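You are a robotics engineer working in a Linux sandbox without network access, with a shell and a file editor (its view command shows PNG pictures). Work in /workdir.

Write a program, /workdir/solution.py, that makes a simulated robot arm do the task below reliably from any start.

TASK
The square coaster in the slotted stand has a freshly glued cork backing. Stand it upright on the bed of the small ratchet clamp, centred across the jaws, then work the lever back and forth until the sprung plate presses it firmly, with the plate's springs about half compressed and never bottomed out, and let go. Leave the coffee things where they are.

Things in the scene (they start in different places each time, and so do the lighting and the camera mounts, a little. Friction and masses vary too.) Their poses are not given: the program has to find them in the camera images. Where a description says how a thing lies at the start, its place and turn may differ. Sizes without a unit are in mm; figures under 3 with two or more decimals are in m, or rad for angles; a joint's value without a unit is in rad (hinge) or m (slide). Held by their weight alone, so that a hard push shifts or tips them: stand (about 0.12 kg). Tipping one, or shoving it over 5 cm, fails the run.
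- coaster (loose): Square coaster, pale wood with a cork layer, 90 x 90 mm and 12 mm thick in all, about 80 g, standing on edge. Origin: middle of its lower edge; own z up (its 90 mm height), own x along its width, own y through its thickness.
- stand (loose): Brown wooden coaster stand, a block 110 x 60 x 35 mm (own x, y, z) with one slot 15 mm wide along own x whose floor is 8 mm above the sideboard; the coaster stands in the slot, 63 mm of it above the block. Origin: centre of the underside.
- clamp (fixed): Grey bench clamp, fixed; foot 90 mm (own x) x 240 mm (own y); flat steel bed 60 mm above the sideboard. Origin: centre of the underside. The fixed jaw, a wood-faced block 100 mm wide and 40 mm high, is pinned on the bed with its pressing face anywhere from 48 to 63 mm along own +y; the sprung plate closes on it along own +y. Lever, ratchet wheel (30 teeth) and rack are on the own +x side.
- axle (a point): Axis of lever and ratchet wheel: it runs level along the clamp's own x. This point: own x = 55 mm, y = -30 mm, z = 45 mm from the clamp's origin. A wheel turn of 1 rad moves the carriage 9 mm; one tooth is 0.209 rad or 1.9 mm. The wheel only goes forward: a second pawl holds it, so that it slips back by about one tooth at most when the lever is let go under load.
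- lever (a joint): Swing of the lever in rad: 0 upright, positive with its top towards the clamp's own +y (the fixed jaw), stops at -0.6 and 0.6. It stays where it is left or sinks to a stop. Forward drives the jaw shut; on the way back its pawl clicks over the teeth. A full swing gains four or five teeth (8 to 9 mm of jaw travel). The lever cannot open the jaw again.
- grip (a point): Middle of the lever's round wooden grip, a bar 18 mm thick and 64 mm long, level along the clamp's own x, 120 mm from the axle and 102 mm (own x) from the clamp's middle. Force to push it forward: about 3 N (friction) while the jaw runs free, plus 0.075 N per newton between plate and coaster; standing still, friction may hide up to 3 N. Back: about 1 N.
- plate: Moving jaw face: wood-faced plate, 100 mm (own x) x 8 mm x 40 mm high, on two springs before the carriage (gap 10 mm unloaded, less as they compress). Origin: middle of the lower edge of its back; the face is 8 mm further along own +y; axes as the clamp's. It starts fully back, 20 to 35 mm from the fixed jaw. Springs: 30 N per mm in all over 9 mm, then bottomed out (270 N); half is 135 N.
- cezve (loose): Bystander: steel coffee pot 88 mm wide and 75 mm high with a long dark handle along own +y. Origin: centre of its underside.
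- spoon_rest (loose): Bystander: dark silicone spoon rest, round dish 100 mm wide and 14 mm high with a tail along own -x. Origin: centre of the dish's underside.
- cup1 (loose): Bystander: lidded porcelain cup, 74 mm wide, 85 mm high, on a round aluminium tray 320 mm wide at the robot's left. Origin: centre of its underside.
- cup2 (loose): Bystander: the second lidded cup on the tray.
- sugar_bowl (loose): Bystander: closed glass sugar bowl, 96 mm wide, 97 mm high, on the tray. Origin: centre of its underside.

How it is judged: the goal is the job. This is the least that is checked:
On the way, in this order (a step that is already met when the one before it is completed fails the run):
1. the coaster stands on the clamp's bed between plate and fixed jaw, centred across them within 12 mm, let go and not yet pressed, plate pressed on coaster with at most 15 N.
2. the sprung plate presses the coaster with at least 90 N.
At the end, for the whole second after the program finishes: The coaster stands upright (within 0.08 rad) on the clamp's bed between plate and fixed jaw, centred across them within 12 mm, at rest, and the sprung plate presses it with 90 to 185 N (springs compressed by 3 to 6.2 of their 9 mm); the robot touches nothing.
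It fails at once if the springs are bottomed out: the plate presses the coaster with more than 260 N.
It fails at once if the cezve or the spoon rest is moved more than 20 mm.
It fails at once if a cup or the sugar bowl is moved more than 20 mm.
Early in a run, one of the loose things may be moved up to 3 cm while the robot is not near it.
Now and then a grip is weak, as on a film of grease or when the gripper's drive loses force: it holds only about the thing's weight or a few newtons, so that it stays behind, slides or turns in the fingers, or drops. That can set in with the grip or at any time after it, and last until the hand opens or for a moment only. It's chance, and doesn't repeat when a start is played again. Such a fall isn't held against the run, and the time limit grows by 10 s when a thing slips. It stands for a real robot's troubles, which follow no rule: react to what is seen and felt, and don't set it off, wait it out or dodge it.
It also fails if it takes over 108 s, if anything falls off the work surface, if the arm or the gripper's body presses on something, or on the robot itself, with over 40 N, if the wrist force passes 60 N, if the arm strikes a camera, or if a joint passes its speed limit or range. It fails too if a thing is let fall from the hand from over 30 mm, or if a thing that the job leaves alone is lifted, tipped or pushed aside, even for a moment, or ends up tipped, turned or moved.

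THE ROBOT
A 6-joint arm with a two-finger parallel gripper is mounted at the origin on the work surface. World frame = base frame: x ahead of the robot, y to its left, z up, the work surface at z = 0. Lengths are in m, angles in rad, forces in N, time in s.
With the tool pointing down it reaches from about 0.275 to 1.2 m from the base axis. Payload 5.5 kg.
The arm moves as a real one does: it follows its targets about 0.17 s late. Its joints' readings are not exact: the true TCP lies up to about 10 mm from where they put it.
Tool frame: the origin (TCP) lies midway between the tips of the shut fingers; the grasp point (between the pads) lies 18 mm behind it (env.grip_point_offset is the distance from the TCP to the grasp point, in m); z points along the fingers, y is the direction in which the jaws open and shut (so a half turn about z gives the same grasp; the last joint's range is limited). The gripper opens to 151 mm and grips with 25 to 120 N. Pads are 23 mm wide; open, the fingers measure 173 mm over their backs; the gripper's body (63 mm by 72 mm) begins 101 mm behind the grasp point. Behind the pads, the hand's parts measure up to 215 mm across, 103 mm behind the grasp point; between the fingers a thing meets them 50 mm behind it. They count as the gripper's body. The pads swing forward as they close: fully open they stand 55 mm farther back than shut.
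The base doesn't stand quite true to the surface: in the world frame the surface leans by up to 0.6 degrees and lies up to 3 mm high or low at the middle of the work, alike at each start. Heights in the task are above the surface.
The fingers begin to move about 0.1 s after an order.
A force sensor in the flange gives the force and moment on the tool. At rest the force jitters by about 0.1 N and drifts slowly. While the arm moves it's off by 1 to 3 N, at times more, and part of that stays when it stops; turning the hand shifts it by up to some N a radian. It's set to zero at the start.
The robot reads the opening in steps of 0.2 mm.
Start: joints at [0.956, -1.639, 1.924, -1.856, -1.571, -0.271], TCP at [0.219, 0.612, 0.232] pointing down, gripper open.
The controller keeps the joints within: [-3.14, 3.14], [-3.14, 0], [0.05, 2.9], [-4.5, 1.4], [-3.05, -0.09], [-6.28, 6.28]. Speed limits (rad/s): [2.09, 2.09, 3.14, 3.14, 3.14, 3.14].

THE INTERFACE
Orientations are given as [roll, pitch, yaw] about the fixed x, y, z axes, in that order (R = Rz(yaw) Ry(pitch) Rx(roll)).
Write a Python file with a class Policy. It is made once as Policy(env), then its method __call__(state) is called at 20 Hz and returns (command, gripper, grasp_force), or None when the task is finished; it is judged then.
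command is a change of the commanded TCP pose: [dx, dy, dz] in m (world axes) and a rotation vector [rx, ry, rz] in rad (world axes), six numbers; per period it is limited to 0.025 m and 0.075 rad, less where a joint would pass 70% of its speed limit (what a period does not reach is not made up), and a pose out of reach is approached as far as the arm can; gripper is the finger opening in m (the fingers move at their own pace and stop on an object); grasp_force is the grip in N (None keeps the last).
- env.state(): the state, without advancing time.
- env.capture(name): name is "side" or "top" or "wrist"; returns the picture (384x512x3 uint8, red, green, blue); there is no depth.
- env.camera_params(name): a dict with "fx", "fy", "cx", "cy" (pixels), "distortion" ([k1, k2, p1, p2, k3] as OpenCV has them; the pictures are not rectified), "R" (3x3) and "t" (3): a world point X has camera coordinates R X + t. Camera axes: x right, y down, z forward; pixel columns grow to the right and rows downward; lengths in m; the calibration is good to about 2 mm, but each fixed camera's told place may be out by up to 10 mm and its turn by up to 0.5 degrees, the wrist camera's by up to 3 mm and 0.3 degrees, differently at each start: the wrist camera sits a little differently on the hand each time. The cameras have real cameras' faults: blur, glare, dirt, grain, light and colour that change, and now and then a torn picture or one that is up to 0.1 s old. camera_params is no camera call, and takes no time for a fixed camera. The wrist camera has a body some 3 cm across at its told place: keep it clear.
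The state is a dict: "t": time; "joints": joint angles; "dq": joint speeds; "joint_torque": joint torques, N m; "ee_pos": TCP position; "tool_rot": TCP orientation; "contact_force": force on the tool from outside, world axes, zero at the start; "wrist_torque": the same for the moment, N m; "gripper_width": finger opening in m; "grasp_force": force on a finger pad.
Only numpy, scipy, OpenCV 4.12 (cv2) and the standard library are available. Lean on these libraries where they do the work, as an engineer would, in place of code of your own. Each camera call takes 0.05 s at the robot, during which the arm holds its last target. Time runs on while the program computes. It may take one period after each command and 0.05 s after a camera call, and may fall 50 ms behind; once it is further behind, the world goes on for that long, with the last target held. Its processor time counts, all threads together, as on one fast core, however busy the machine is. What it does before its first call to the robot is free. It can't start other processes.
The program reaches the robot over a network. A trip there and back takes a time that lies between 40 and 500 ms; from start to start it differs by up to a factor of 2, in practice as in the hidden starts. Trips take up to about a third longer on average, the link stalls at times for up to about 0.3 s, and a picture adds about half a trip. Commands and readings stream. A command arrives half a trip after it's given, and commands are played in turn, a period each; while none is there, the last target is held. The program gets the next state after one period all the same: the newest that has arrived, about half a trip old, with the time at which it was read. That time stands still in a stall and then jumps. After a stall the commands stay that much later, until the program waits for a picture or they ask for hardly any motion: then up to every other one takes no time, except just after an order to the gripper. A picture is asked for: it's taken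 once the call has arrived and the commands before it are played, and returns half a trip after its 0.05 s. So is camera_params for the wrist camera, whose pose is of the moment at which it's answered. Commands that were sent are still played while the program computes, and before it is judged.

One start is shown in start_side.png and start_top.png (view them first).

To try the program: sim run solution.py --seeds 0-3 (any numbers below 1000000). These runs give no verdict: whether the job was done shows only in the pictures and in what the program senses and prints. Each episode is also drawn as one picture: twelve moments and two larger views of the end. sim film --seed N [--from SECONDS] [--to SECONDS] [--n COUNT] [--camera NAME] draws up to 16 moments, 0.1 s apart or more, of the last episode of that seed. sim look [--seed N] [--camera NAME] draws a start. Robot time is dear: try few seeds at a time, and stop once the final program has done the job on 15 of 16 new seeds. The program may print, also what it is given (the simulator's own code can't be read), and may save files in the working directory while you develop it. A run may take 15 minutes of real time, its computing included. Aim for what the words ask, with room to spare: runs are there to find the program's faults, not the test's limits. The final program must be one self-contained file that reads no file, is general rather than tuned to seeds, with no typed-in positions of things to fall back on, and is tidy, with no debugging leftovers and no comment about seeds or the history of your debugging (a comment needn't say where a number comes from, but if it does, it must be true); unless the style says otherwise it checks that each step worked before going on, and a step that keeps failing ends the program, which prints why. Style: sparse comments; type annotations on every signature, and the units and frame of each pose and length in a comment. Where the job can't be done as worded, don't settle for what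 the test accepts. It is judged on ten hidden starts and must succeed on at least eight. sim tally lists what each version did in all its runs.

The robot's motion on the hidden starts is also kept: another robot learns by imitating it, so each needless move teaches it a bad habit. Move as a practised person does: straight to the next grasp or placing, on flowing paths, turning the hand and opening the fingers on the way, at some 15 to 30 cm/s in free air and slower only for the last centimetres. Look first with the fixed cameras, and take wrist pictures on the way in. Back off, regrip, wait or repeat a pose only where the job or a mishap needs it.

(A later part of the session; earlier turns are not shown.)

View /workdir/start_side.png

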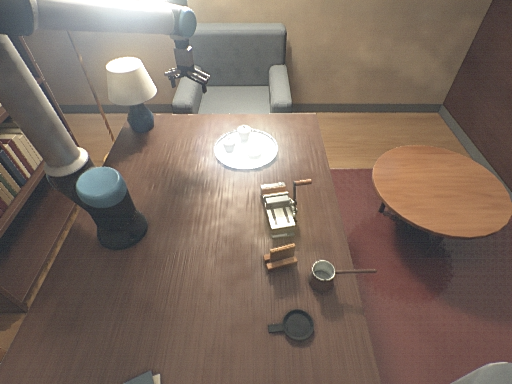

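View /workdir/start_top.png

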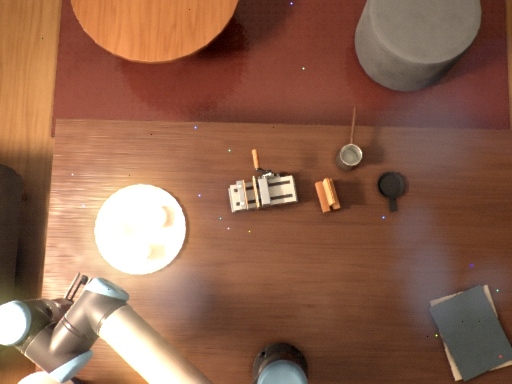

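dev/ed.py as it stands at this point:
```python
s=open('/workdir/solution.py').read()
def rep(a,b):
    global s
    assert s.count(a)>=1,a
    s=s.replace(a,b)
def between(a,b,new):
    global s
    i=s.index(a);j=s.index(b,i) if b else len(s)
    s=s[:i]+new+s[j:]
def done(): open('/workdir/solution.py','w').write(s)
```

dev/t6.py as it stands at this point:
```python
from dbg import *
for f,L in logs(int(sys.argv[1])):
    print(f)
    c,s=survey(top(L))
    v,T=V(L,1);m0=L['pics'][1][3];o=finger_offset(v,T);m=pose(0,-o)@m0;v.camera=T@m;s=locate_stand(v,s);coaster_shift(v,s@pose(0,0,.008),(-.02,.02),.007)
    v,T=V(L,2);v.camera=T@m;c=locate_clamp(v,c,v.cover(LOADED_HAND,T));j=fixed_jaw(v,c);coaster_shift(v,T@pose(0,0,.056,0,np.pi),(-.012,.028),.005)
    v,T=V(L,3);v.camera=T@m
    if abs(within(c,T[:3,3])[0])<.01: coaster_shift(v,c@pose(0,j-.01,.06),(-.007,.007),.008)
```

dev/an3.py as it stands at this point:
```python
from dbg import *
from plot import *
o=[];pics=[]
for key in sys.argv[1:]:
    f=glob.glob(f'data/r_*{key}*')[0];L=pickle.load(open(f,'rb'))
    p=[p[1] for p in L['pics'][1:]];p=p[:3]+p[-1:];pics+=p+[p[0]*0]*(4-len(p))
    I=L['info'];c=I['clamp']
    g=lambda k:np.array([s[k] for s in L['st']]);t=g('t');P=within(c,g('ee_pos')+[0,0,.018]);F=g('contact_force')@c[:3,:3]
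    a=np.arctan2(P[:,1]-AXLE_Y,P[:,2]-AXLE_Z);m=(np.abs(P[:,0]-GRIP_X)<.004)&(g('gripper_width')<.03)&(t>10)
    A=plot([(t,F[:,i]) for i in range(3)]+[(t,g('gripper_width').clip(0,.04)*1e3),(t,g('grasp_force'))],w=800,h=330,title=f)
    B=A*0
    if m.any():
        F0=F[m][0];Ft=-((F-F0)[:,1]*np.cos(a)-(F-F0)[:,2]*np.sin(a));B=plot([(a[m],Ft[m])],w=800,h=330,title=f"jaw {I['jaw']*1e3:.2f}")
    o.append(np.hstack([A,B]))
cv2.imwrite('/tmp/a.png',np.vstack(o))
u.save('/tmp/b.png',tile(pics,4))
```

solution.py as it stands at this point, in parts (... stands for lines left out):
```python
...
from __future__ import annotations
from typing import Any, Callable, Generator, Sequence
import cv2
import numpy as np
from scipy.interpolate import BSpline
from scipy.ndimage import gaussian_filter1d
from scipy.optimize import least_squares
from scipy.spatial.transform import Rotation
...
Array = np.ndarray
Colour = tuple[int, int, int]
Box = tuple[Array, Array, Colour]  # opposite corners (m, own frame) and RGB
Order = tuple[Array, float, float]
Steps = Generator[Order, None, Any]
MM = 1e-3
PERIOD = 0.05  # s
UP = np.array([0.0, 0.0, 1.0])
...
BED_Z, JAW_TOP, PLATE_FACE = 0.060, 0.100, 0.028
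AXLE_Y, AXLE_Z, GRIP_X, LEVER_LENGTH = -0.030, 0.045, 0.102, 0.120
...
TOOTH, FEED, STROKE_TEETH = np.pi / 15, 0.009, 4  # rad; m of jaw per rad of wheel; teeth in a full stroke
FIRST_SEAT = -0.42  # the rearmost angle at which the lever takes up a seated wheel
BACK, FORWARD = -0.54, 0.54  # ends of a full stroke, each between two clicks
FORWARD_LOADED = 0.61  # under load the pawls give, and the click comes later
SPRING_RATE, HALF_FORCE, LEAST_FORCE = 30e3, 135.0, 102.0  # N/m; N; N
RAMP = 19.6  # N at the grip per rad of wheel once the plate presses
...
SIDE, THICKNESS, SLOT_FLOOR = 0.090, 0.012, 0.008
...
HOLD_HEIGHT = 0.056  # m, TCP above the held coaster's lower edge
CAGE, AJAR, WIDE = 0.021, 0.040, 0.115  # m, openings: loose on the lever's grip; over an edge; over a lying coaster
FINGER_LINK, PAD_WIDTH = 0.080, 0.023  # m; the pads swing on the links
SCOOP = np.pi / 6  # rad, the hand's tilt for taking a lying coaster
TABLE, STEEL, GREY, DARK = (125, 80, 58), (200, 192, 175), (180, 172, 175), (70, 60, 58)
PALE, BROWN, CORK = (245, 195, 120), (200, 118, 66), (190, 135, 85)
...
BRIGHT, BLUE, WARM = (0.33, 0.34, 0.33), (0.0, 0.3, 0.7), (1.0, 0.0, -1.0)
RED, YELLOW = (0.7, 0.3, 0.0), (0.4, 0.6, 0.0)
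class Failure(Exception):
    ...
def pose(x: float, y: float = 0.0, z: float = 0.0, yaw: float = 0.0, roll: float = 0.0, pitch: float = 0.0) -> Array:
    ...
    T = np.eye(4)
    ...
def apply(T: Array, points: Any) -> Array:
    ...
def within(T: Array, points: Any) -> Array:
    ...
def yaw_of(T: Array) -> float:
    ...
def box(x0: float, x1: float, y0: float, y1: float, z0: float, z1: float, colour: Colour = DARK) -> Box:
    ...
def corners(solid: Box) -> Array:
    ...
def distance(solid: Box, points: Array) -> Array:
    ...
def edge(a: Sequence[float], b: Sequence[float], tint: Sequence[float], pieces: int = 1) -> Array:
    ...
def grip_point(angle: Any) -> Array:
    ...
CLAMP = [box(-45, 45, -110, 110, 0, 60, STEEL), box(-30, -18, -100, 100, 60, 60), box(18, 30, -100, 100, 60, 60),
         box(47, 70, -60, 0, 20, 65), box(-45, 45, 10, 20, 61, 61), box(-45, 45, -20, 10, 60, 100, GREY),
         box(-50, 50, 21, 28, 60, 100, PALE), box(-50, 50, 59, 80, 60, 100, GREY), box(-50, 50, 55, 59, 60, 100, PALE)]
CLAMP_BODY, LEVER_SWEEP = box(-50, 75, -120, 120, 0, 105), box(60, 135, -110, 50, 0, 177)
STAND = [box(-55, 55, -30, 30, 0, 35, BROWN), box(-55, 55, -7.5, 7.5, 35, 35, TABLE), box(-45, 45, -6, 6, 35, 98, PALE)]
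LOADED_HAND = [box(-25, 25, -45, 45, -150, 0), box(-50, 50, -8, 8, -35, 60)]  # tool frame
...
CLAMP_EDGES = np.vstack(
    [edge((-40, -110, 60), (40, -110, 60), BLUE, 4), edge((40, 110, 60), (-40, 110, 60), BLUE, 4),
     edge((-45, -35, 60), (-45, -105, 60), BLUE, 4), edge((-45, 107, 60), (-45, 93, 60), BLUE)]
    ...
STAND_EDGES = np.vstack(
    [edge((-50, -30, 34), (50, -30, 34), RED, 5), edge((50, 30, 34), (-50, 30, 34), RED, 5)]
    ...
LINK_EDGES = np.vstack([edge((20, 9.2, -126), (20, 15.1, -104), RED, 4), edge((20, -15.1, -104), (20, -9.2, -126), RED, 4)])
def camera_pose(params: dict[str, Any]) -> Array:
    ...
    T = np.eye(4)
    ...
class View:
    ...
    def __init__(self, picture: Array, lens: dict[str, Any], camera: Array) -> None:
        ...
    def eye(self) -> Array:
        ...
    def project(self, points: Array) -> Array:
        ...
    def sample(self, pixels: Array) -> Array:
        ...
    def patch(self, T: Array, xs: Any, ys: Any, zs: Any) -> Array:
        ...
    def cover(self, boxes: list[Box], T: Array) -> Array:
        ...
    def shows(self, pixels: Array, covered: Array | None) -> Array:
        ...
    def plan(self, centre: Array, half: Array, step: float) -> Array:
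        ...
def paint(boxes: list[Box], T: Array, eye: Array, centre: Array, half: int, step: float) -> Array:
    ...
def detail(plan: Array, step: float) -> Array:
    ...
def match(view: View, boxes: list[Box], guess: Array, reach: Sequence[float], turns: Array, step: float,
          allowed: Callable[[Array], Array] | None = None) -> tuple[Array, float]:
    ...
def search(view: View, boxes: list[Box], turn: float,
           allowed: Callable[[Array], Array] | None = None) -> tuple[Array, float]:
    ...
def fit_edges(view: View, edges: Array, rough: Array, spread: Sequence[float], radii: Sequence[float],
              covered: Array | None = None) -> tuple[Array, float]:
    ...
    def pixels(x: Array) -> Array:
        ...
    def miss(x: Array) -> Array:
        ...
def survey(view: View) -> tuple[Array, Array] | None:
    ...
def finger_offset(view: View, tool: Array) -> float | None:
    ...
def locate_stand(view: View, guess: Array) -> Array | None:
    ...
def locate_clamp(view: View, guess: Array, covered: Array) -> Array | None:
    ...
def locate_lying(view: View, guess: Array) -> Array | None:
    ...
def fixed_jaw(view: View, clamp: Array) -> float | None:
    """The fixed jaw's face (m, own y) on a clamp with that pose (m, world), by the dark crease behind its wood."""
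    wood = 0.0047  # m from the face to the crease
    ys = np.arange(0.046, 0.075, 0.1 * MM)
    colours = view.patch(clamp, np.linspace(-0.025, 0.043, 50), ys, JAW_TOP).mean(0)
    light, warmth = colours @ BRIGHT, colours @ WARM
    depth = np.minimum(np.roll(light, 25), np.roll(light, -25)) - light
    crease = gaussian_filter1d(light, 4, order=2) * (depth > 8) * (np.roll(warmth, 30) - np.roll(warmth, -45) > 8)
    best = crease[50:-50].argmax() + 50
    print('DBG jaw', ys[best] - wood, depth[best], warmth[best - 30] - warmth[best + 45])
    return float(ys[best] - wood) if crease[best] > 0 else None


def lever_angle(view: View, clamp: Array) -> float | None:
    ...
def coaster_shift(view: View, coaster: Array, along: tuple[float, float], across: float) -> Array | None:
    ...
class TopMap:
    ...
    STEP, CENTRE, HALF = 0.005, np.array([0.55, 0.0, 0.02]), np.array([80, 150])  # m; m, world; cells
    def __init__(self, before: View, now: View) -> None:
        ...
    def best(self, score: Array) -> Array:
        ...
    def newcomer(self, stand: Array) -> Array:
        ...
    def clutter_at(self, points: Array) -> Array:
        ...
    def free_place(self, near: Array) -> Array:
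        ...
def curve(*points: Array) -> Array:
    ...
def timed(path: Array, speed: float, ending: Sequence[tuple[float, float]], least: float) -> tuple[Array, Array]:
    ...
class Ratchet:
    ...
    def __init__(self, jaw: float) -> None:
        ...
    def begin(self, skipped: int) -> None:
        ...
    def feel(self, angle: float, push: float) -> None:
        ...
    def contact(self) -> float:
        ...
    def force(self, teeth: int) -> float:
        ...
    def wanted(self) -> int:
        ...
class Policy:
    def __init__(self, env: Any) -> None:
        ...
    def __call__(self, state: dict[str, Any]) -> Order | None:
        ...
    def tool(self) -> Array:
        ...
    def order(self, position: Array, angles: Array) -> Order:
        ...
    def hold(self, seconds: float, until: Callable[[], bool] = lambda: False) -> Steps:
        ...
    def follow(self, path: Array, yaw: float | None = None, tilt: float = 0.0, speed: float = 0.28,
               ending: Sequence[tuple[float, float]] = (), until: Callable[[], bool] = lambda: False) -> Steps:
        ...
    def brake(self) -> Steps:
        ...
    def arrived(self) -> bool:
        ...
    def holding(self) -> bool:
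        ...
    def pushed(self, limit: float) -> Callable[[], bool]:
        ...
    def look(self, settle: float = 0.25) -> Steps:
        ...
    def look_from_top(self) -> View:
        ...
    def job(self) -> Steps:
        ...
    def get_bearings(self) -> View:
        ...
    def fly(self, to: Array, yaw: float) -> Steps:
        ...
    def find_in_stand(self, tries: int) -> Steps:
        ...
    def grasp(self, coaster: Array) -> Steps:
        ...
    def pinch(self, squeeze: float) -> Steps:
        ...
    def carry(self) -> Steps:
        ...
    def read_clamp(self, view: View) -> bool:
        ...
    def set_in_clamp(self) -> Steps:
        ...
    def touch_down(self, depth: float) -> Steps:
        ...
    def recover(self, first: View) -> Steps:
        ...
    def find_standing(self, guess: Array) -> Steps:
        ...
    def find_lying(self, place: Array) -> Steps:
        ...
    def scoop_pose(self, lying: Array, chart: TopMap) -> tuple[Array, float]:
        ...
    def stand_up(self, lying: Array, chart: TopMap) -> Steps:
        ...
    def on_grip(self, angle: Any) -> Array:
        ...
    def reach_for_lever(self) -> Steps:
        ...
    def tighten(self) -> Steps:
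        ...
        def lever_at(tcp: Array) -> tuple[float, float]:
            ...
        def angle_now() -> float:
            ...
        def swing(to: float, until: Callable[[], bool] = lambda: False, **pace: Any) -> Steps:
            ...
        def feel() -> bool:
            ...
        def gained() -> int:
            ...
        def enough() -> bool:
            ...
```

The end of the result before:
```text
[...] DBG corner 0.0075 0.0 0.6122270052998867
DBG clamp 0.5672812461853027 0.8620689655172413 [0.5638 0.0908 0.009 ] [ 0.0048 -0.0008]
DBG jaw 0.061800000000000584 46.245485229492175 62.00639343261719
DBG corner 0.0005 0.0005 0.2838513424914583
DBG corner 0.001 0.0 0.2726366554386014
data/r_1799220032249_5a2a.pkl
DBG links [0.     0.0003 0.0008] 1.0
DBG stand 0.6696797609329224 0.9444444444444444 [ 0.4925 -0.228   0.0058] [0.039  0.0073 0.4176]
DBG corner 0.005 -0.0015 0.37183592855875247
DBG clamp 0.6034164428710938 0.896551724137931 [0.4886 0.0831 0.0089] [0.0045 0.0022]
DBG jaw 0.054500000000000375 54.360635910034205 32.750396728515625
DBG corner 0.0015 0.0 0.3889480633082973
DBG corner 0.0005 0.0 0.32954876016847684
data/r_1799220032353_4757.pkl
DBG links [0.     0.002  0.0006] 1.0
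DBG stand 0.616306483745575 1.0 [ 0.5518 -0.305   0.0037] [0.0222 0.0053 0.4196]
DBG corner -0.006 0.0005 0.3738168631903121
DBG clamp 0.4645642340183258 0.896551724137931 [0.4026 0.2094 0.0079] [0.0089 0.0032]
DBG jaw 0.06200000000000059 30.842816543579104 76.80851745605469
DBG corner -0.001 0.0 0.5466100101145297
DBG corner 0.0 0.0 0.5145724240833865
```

```bash
cd /workdir; python3 - <<'E'
import sys;sys.path.insert(0,'dev')
from ed import *
between("    crease = gaussian_filter1d(light","\n\n\n",'''    depth *= np.roll(warmth, 30) - np.roll(warmth, -45) > 8
    best = depth[50:-50].argmax() + 50
    darkest = best - 10 + gaussian_filter1d(light, 3)[best - 10:best + 11].argmin()
    print('DBG jaw', ys[darkest] - wood, depth[best], warmth[best - 30] - warmth[best + 45])
    return float(ys[darkest] - wood) if depth[best] > 8 else None''')
done()
E
python3 dev/t6.py 0 | grep jaw; sim run dev/wrap.py --seeds 8-15
```

```text
DBG jaw 0.05440000000000037 33.6002053833008 74.4647216796875
DBG jaw 0.05410000000000036 56.125981369018575 64.34831237792969
DBG jaw 0.0553000000000004 49.967432327270515 71.24005126953125
DBG jaw 0.05780000000000047 36.55742424011231 44.900909423828125
DBG jaw 0.061500000000000575 45.889990997314456 76.08627319335938
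DBG jaw 0.05020000000000025 55.19149459838866 42.48799133300781
DBG jaw 0.06200000000000059 48.11772003173826 61.26933288574219
DBG jaw 0.05470000000000038 55.54554199218754 31.653213500976562
DBG jaw 0.0623000000000006 34.24982822418214 75.17121887207031
seed 8: ran (24.25 s, 0.21 s of it while the program computed)
  peaks (forces smoothed over 0.04 s; joint_speed as a share of its limit): {'wrist_N': 17.47, 'joint_speed': 0.37}
  printed:
    DBG survey 0.6825293302536011 0.7805894017219543
    /workdir/data/r_1799220450400_0024.pkl
    DBG links [0.     0.0003 0.0008] 1.0
    DBG stand 0.6727060675621033 0.9444444444444444 [ 0.4924 -0.2279  0.0058] [0.039  0.0073 0.4176]
    DBG corner 0.005 -0.0015 0.3692643055911101
    DBG corner 0.0 0.0 0.361964543138415
    DBG clamp 0.602059543132782 0.896551724137931 [0.4886 0.0831 0.0089] [0.0048 0.0024]
    DBG jaw 0.05470000000000038 54.37279037475588 34.15235900878906
    DBG lever -0.10499999999999954 41.918095703125
    DBG corner 0.001 -0.0005 0.3314591734566468
    DBG 10 10 seen 54.70000000000038 felt 54.56500000000039 0.5257558263838291 [ 0.0194  1.3932 -0.3591]
    Done: the plate presses the coaster with about 129 N.
    job ended 21.4917
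seed 9: ran (27.6 s, 0.23 s of it while the program computed)
  peaks (forces smoothed over 0.04 s; joint_speed as a share of its limit): {'wrist_N': 20.39, 'joint_speed': 0.35}
  printed:
    DBG survey 0.6642821431159973 0.6238321661949158
    /workdir/data/r_1799220450189_6377.pkl
    DBG links [0.     0.0024 0.0014] 1.0
    DBG stand 0.7432940602302551 0.9444444444444444 [ 0.5841 -0.3443  0.006 ] [0.0476 0.0172 0.4173]
    DBG corner 0.0075 0.0 0.6178190898909082
    DBG corner 0.0005 0.0 0.290232099069884
    DBG clamp 0.5694962739944458 0.8620689655172413 [0.5638 0.0907 0.009 ] [ 0.0046 -0.0008]
    DBG jaw 0.06200000000000059 49.301231384277344 59.57365417480469
    DBG lever 0.44500000000000106 45.86013671874999
    DBG corner 0.001 -0.0005 0.25980592207485914
    DBG 14 14 seen 62.00000000000058 felt 62.27000000000059 0.5492328107357025 [-0.548   0.9825  0.3125]
    Done: the plate presses the coaster with about 124 N.
    job ended 24.7667
seed 10: ran (23.82 s, 0.15 s of it while the program computed)
  peaks (forces smoothed over 0.04 s; joint_speed as a share of its limit): {'wrist_N': 17.01, 'joint_speed': 0.36}
  printed:
    DBG survey 0.6658151149749756 0.7735521197319031
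    /workdir/data/r_1799220450427_08b2.pkl
    DBG links [ 0.     -0.0005  0.0017] 1.0
    DBG stand 0.6469184160232544 0.8888888888888888 [ 0.5411 -0.2622  0.0041] [0.0374 0.019  0.4192]
    DBG corner 0.005 0.0005 0.40704040407012815
    DBG corner 0.001 0.0005 0.38395682269075915
    DBG clamp 0.5508779287338257 0.9655172413793104 [ 0.576  -0.0317  0.007 ] [0.0047 0.0035]
    DBG jaw 0.05020000000000025 54.81785354614257 42.265350341796875
    DBG lever 0.3600000000000009 47.902314453125
    DBG corner 0.0015 -0.001 0.39773530922533973
    DBG 8 8 seen 50.20000000000025 felt 50.38000000000025 0.2122215460985899 [-0.4516  0.9216 -0.7678]
    Done: the plate presses the coaster with about 141 N.
    job ended 21.0583
seed 11: ran (26.78 s, 0.18 s of it while the program computed)
  peaks (forces smoothed over 0.04 s; joint_speed as a share of its limit): {'wrist_N': 42.08, 'joint_speed': 0.35}
  printed:
    DBG survey 0.5989044904708862 0.7280420064926147
    /workdir/data/r_1799220450230_2844.pkl
    DBG links [0.     0.002  0.0006] 1.0
    DBG stand 0.6212707161903381 1.0 [ 0.5518 -0.305   0.0035] [0.0223 0.0052 0.4198]
    DBG corner -0.006 0.0005 0.3702629975434979
    DBG corner 0.0015 0.0 0.5080440334694726
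    DBG clamp 0.465375155210495 0.896551724137931 [0.4026 0.2094 0.008 ] [0.0082 0.0038]
    DBG jaw 0.0623000000000006 35.680934066772465 75.09706115722656
    DBG lever -0.32499999999999973 44.1600927734375
    DBG corner 0.0005 -0.001 0.527874953104863
    DBG 14 14 seen 62.300000000000594 felt 62.570000000000604 0.5643767863512039 [0.045 2.485 0.304]
    Done: the plate presses the coaster with about 115 N.
    job ended 23.9667
seed 12: ran (41.1 s, 0.3 s of it while the program computed)
  peaks (forces smoothed over 0.04 s; joint_speed as a share of its limit): {'wrist_N': 20.49, 'joint_speed': 0.38}
  printed:
    DBG survey 0.6796740293502808 0.7880310416221619
    /workdir/data/r_1799220477732_8a7a.pkl
    DBG links [0.     0.0012 0.0013] 1.0
    DBG stand 0.6911051273345947 0.9444444444444444 [ 0.4929 -0.2131  0.0071] [0.0332 0.0232 0.4163]
    DBG corner -0.002 -0.0005 0.6701552494007499
    DBG corner 0.001 0.0005 0.3386270777589789
    DBG clamp 0.5864855647087097 1.0 [0.5114 0.234  0.0105] [0.0084 0.0046]
    DBG jaw 0.05130000000000028 54.27696327209472 68.6321792602539
    DBG lever -0.36499999999999977 49.609160156250006
    DBG corner -0.003 -0.0035 0.05354002300899511
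    DBG corner 0.0015 -0.0005 0.09264206105544584
    The coaster has slipped.
    DBG corner 0.0005 -0.0005 0.43274662216092935
    DBG corner 0.001 0.0005 0.38453998710235004
    DBG clamp 0.5815333724021912 0.7931034482758621 [0.5108 0.2329 0.0106] [0.002 0.002]
    DBG jaw 0.05110000000000028 51.83483963012695 66.73949432373047
    DBG lever -0.3749999999999998 47.92602050781251
    DBG corner 0.001 0.003 0.046618309326435514
    DBG corner 0.001 -0.0005 0.08023774809101417
    The coaster has slipped.
    DBG corner 0.0005 -0.0005 0.46298587226411775
    DBG corner 0.001 0.0005 0.37179311166043144
    DBG clamp 0.5833961367607117 0.7931034482758621 [0.5109 0.2329 0.0106] [0.0022 0.0018]
    DBG jaw 0.05110000000000028 50.16173400878907 63.65818786621094
    DBG lever -0.3699999999999998 54.398154296875
    DBG corner 0.001 -0.0035 0.05903417574907525
    DBG corner -0.004 -0.0005 0.05787455032878187
    The coaster has slipped.
    DBG corner 0.0 0.0005 0.4631719955550655
    DBG corner 0.0015 0.0005 0.355413234940618
    DBG clamp 0.5820319056510925 0.7931034482758621 [0.5108 0.2329 0.0106] [0.0024 0.0022]
    DBG jaw 0.05110000000000028 50.01988822937011 62.70806884765625
    DBG lever -0.3699999999999998 54.1761865234375
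    DBG corner 0.002 0.001 0.058054739595005324
    DBG corner 0.002 -0.003 0.06416350788677357
    The coaster has slipped.
    Giving up: the coaster keeps slipping.
    job ended 39.375
seed 13: ran (26.58 s, 0.23 s of it while the program computed)
  peaks (forces smoothed over 0.04 s; joint_speed as a share of its limit): {'wrist_N': 16.16, 'joint_speed': 0.35}
  printed:
    DBG survey 0.6151919960975647 0.7668912410736084
    /workdir/data/r_1799220478156_9de1.pkl
    DBG links [0.     0.0027 0.0009] 1.0
    DBG stand 0.7514676451683044 0.9444444444444444 [ 0.5252 -0.1814  0.0064] [0.0519 0.0215 0.4169]
    DBG corner 0.0045000000000000005 0.0005 0.6560388122761043
    DBG corner 0.0005 0.0 0.32847643626103995
    DBG clamp 0.6010006070137024 0.8620689655172413 [0.5525 0.23   0.0105] [ 0.0057 -0.0007]
    DBG jaw 0.06200000000000059 61.48887168884275 65.6629638671875
    DBG lever -0.4949999999999999 49.944189453125006
    DBG corner 0.001 -0.0025 0.2700068434280232
    DBG 14 14 seen 62.00000000000058 felt 62.49500000000059 0.4327539447695017 [ 0.3649  1.5002 -1.2705]
    Done: the plate presses the coaster with about 117 N.
    job ended 23.7083
seed 14: ran (24.75 s, 0.22 s of it while the program computed)
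  peaks (forces smoothed over 0.04 s; joint_speed as a share of its limit): {'wrist_N': 17.42, 'joint_speed': 0.39}
  printed:
    DBG survey 0.6830424666404724 0.810032069683075
    /workdir/data/r_1799220481156_9631.pkl
    DBG links [0.     0.0019 0.0006] 1.0
    DBG stand 0.7702171206474304 0.9444444444444444 [ 0.4949 -0.2641  0.0051] [0.0429 0.0243 0.4182]
    DBG corner -0.0015 0.0005 0.6554586359722423
    DBG corner 0.001 0.0 0.24092186539944896
    DBG clamp 0.5891682505607605 1.0 [0.5815 0.1965 0.0094] [0.0084 0.0012]
    DBG jaw 0.05620000000000042 68.46649101257324 64.48609924316406
    DBG lever 0.2500000000000008 48.866123046875
    DBG corner 0.001 0.0015 0.26887132324924584
    DBG 11 11 seen 56.20000000000043 felt 56.65000000000043 0.5811189115047455 [0.2432 1.0503 0.8733]
    Done: the plate presses the coaster with about 123 N.
    job ended 22.0333
seed 15: ran (24.89 s, 0.24 s of it while the program computed)
  peaks (forces smoothed over 0.04 s; joint_speed as a share of its limit): {'wrist_N': 17.21, 'joint_speed': 0.39}
  printed:
    DBG survey 0.6871542930603027 0.8147445917129517
    /workdir/data/r_1799220482014_bffd.pkl
    DBG links [ 0.     -0.0012  0.0009] 1.0
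    DBG stand 0.6063153743743896 0.9444444444444444 [ 0.5149 -0.3528  0.007 ] [0.0415 0.018  0.4164]
    DBG corner -0.007 0.0005 0.6328009232997011
    DBG corner 0.002 0.001 0.22984901606012365
    DBG clamp 0.600925862789154 1.0 [0.5077 0.2397 0.0109] [0.0044 0.0055]
    DBG jaw 0.050000000000000246 61.03070388793945 81.32490539550781
    DBG lever -0.13999999999999957 55.884716796875
    DBG corner 0.0015 -0.0015 0.2439618923249848
    DBG 8 8 seen 50.00000000000025 felt 50.40500000000025 0.0 [-1.3267  0.3748 -0.9579]
    Done: the plate presses the coaster with about 140 N.
    job ended 22.1
seed 8 drawn, picture: /workdir/pics/film_22_8.png
seed 9 drawn, picture: /workdir/pics/film_22_9.png
seed 10 drawn, picture: /workdir/pics/film_22_10.png
seed 11 drawn, picture: /workdir/pics/film_22_11.png
seed 12 drawn, picture: /workdir/pics/film_22_12.png
seed 13 drawn, picture: /workdir/pics/film_22_13.png
seed 14 drawn, picture: /workdir/pics/film_22_14.png
seed 15 drawn, picture: /workdir/pics/film_22_15.png
8 run
```

```bash
cd /workdir; python3 dev/an3.py 8a7a 2844 9de1 bffd; wc -l solution.py; ls data
```

View /tmp/a.png

View /tmp/b.png

```text
904 solution.py
look
p0_1799218430167.pkl
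p0_1799218430370.pkl
p1.pkl
r_1799219113714.pkl
r_1799219305175.pkl
r_1799219305306.pkl
r_1799219330272.pkl
r_1799219330561.pkl
r_1799220032152_e6e3.pkl
r_1799220032154_2b10.pkl
r_1799220032249_5a2a.pkl
r_1799220032353_4757.pkl
r_1799220450189_6377.pkl
r_1799220450230_2844.pkl
r_1799220450400_0024.pkl
r_1799220450427_08b2.pkl
r_1799220477732_8a7a.pkl
r_1799220478156_9de1.pkl
r_1799220481156_9631.pkl
r_1799220482014_bffd.pkl
```

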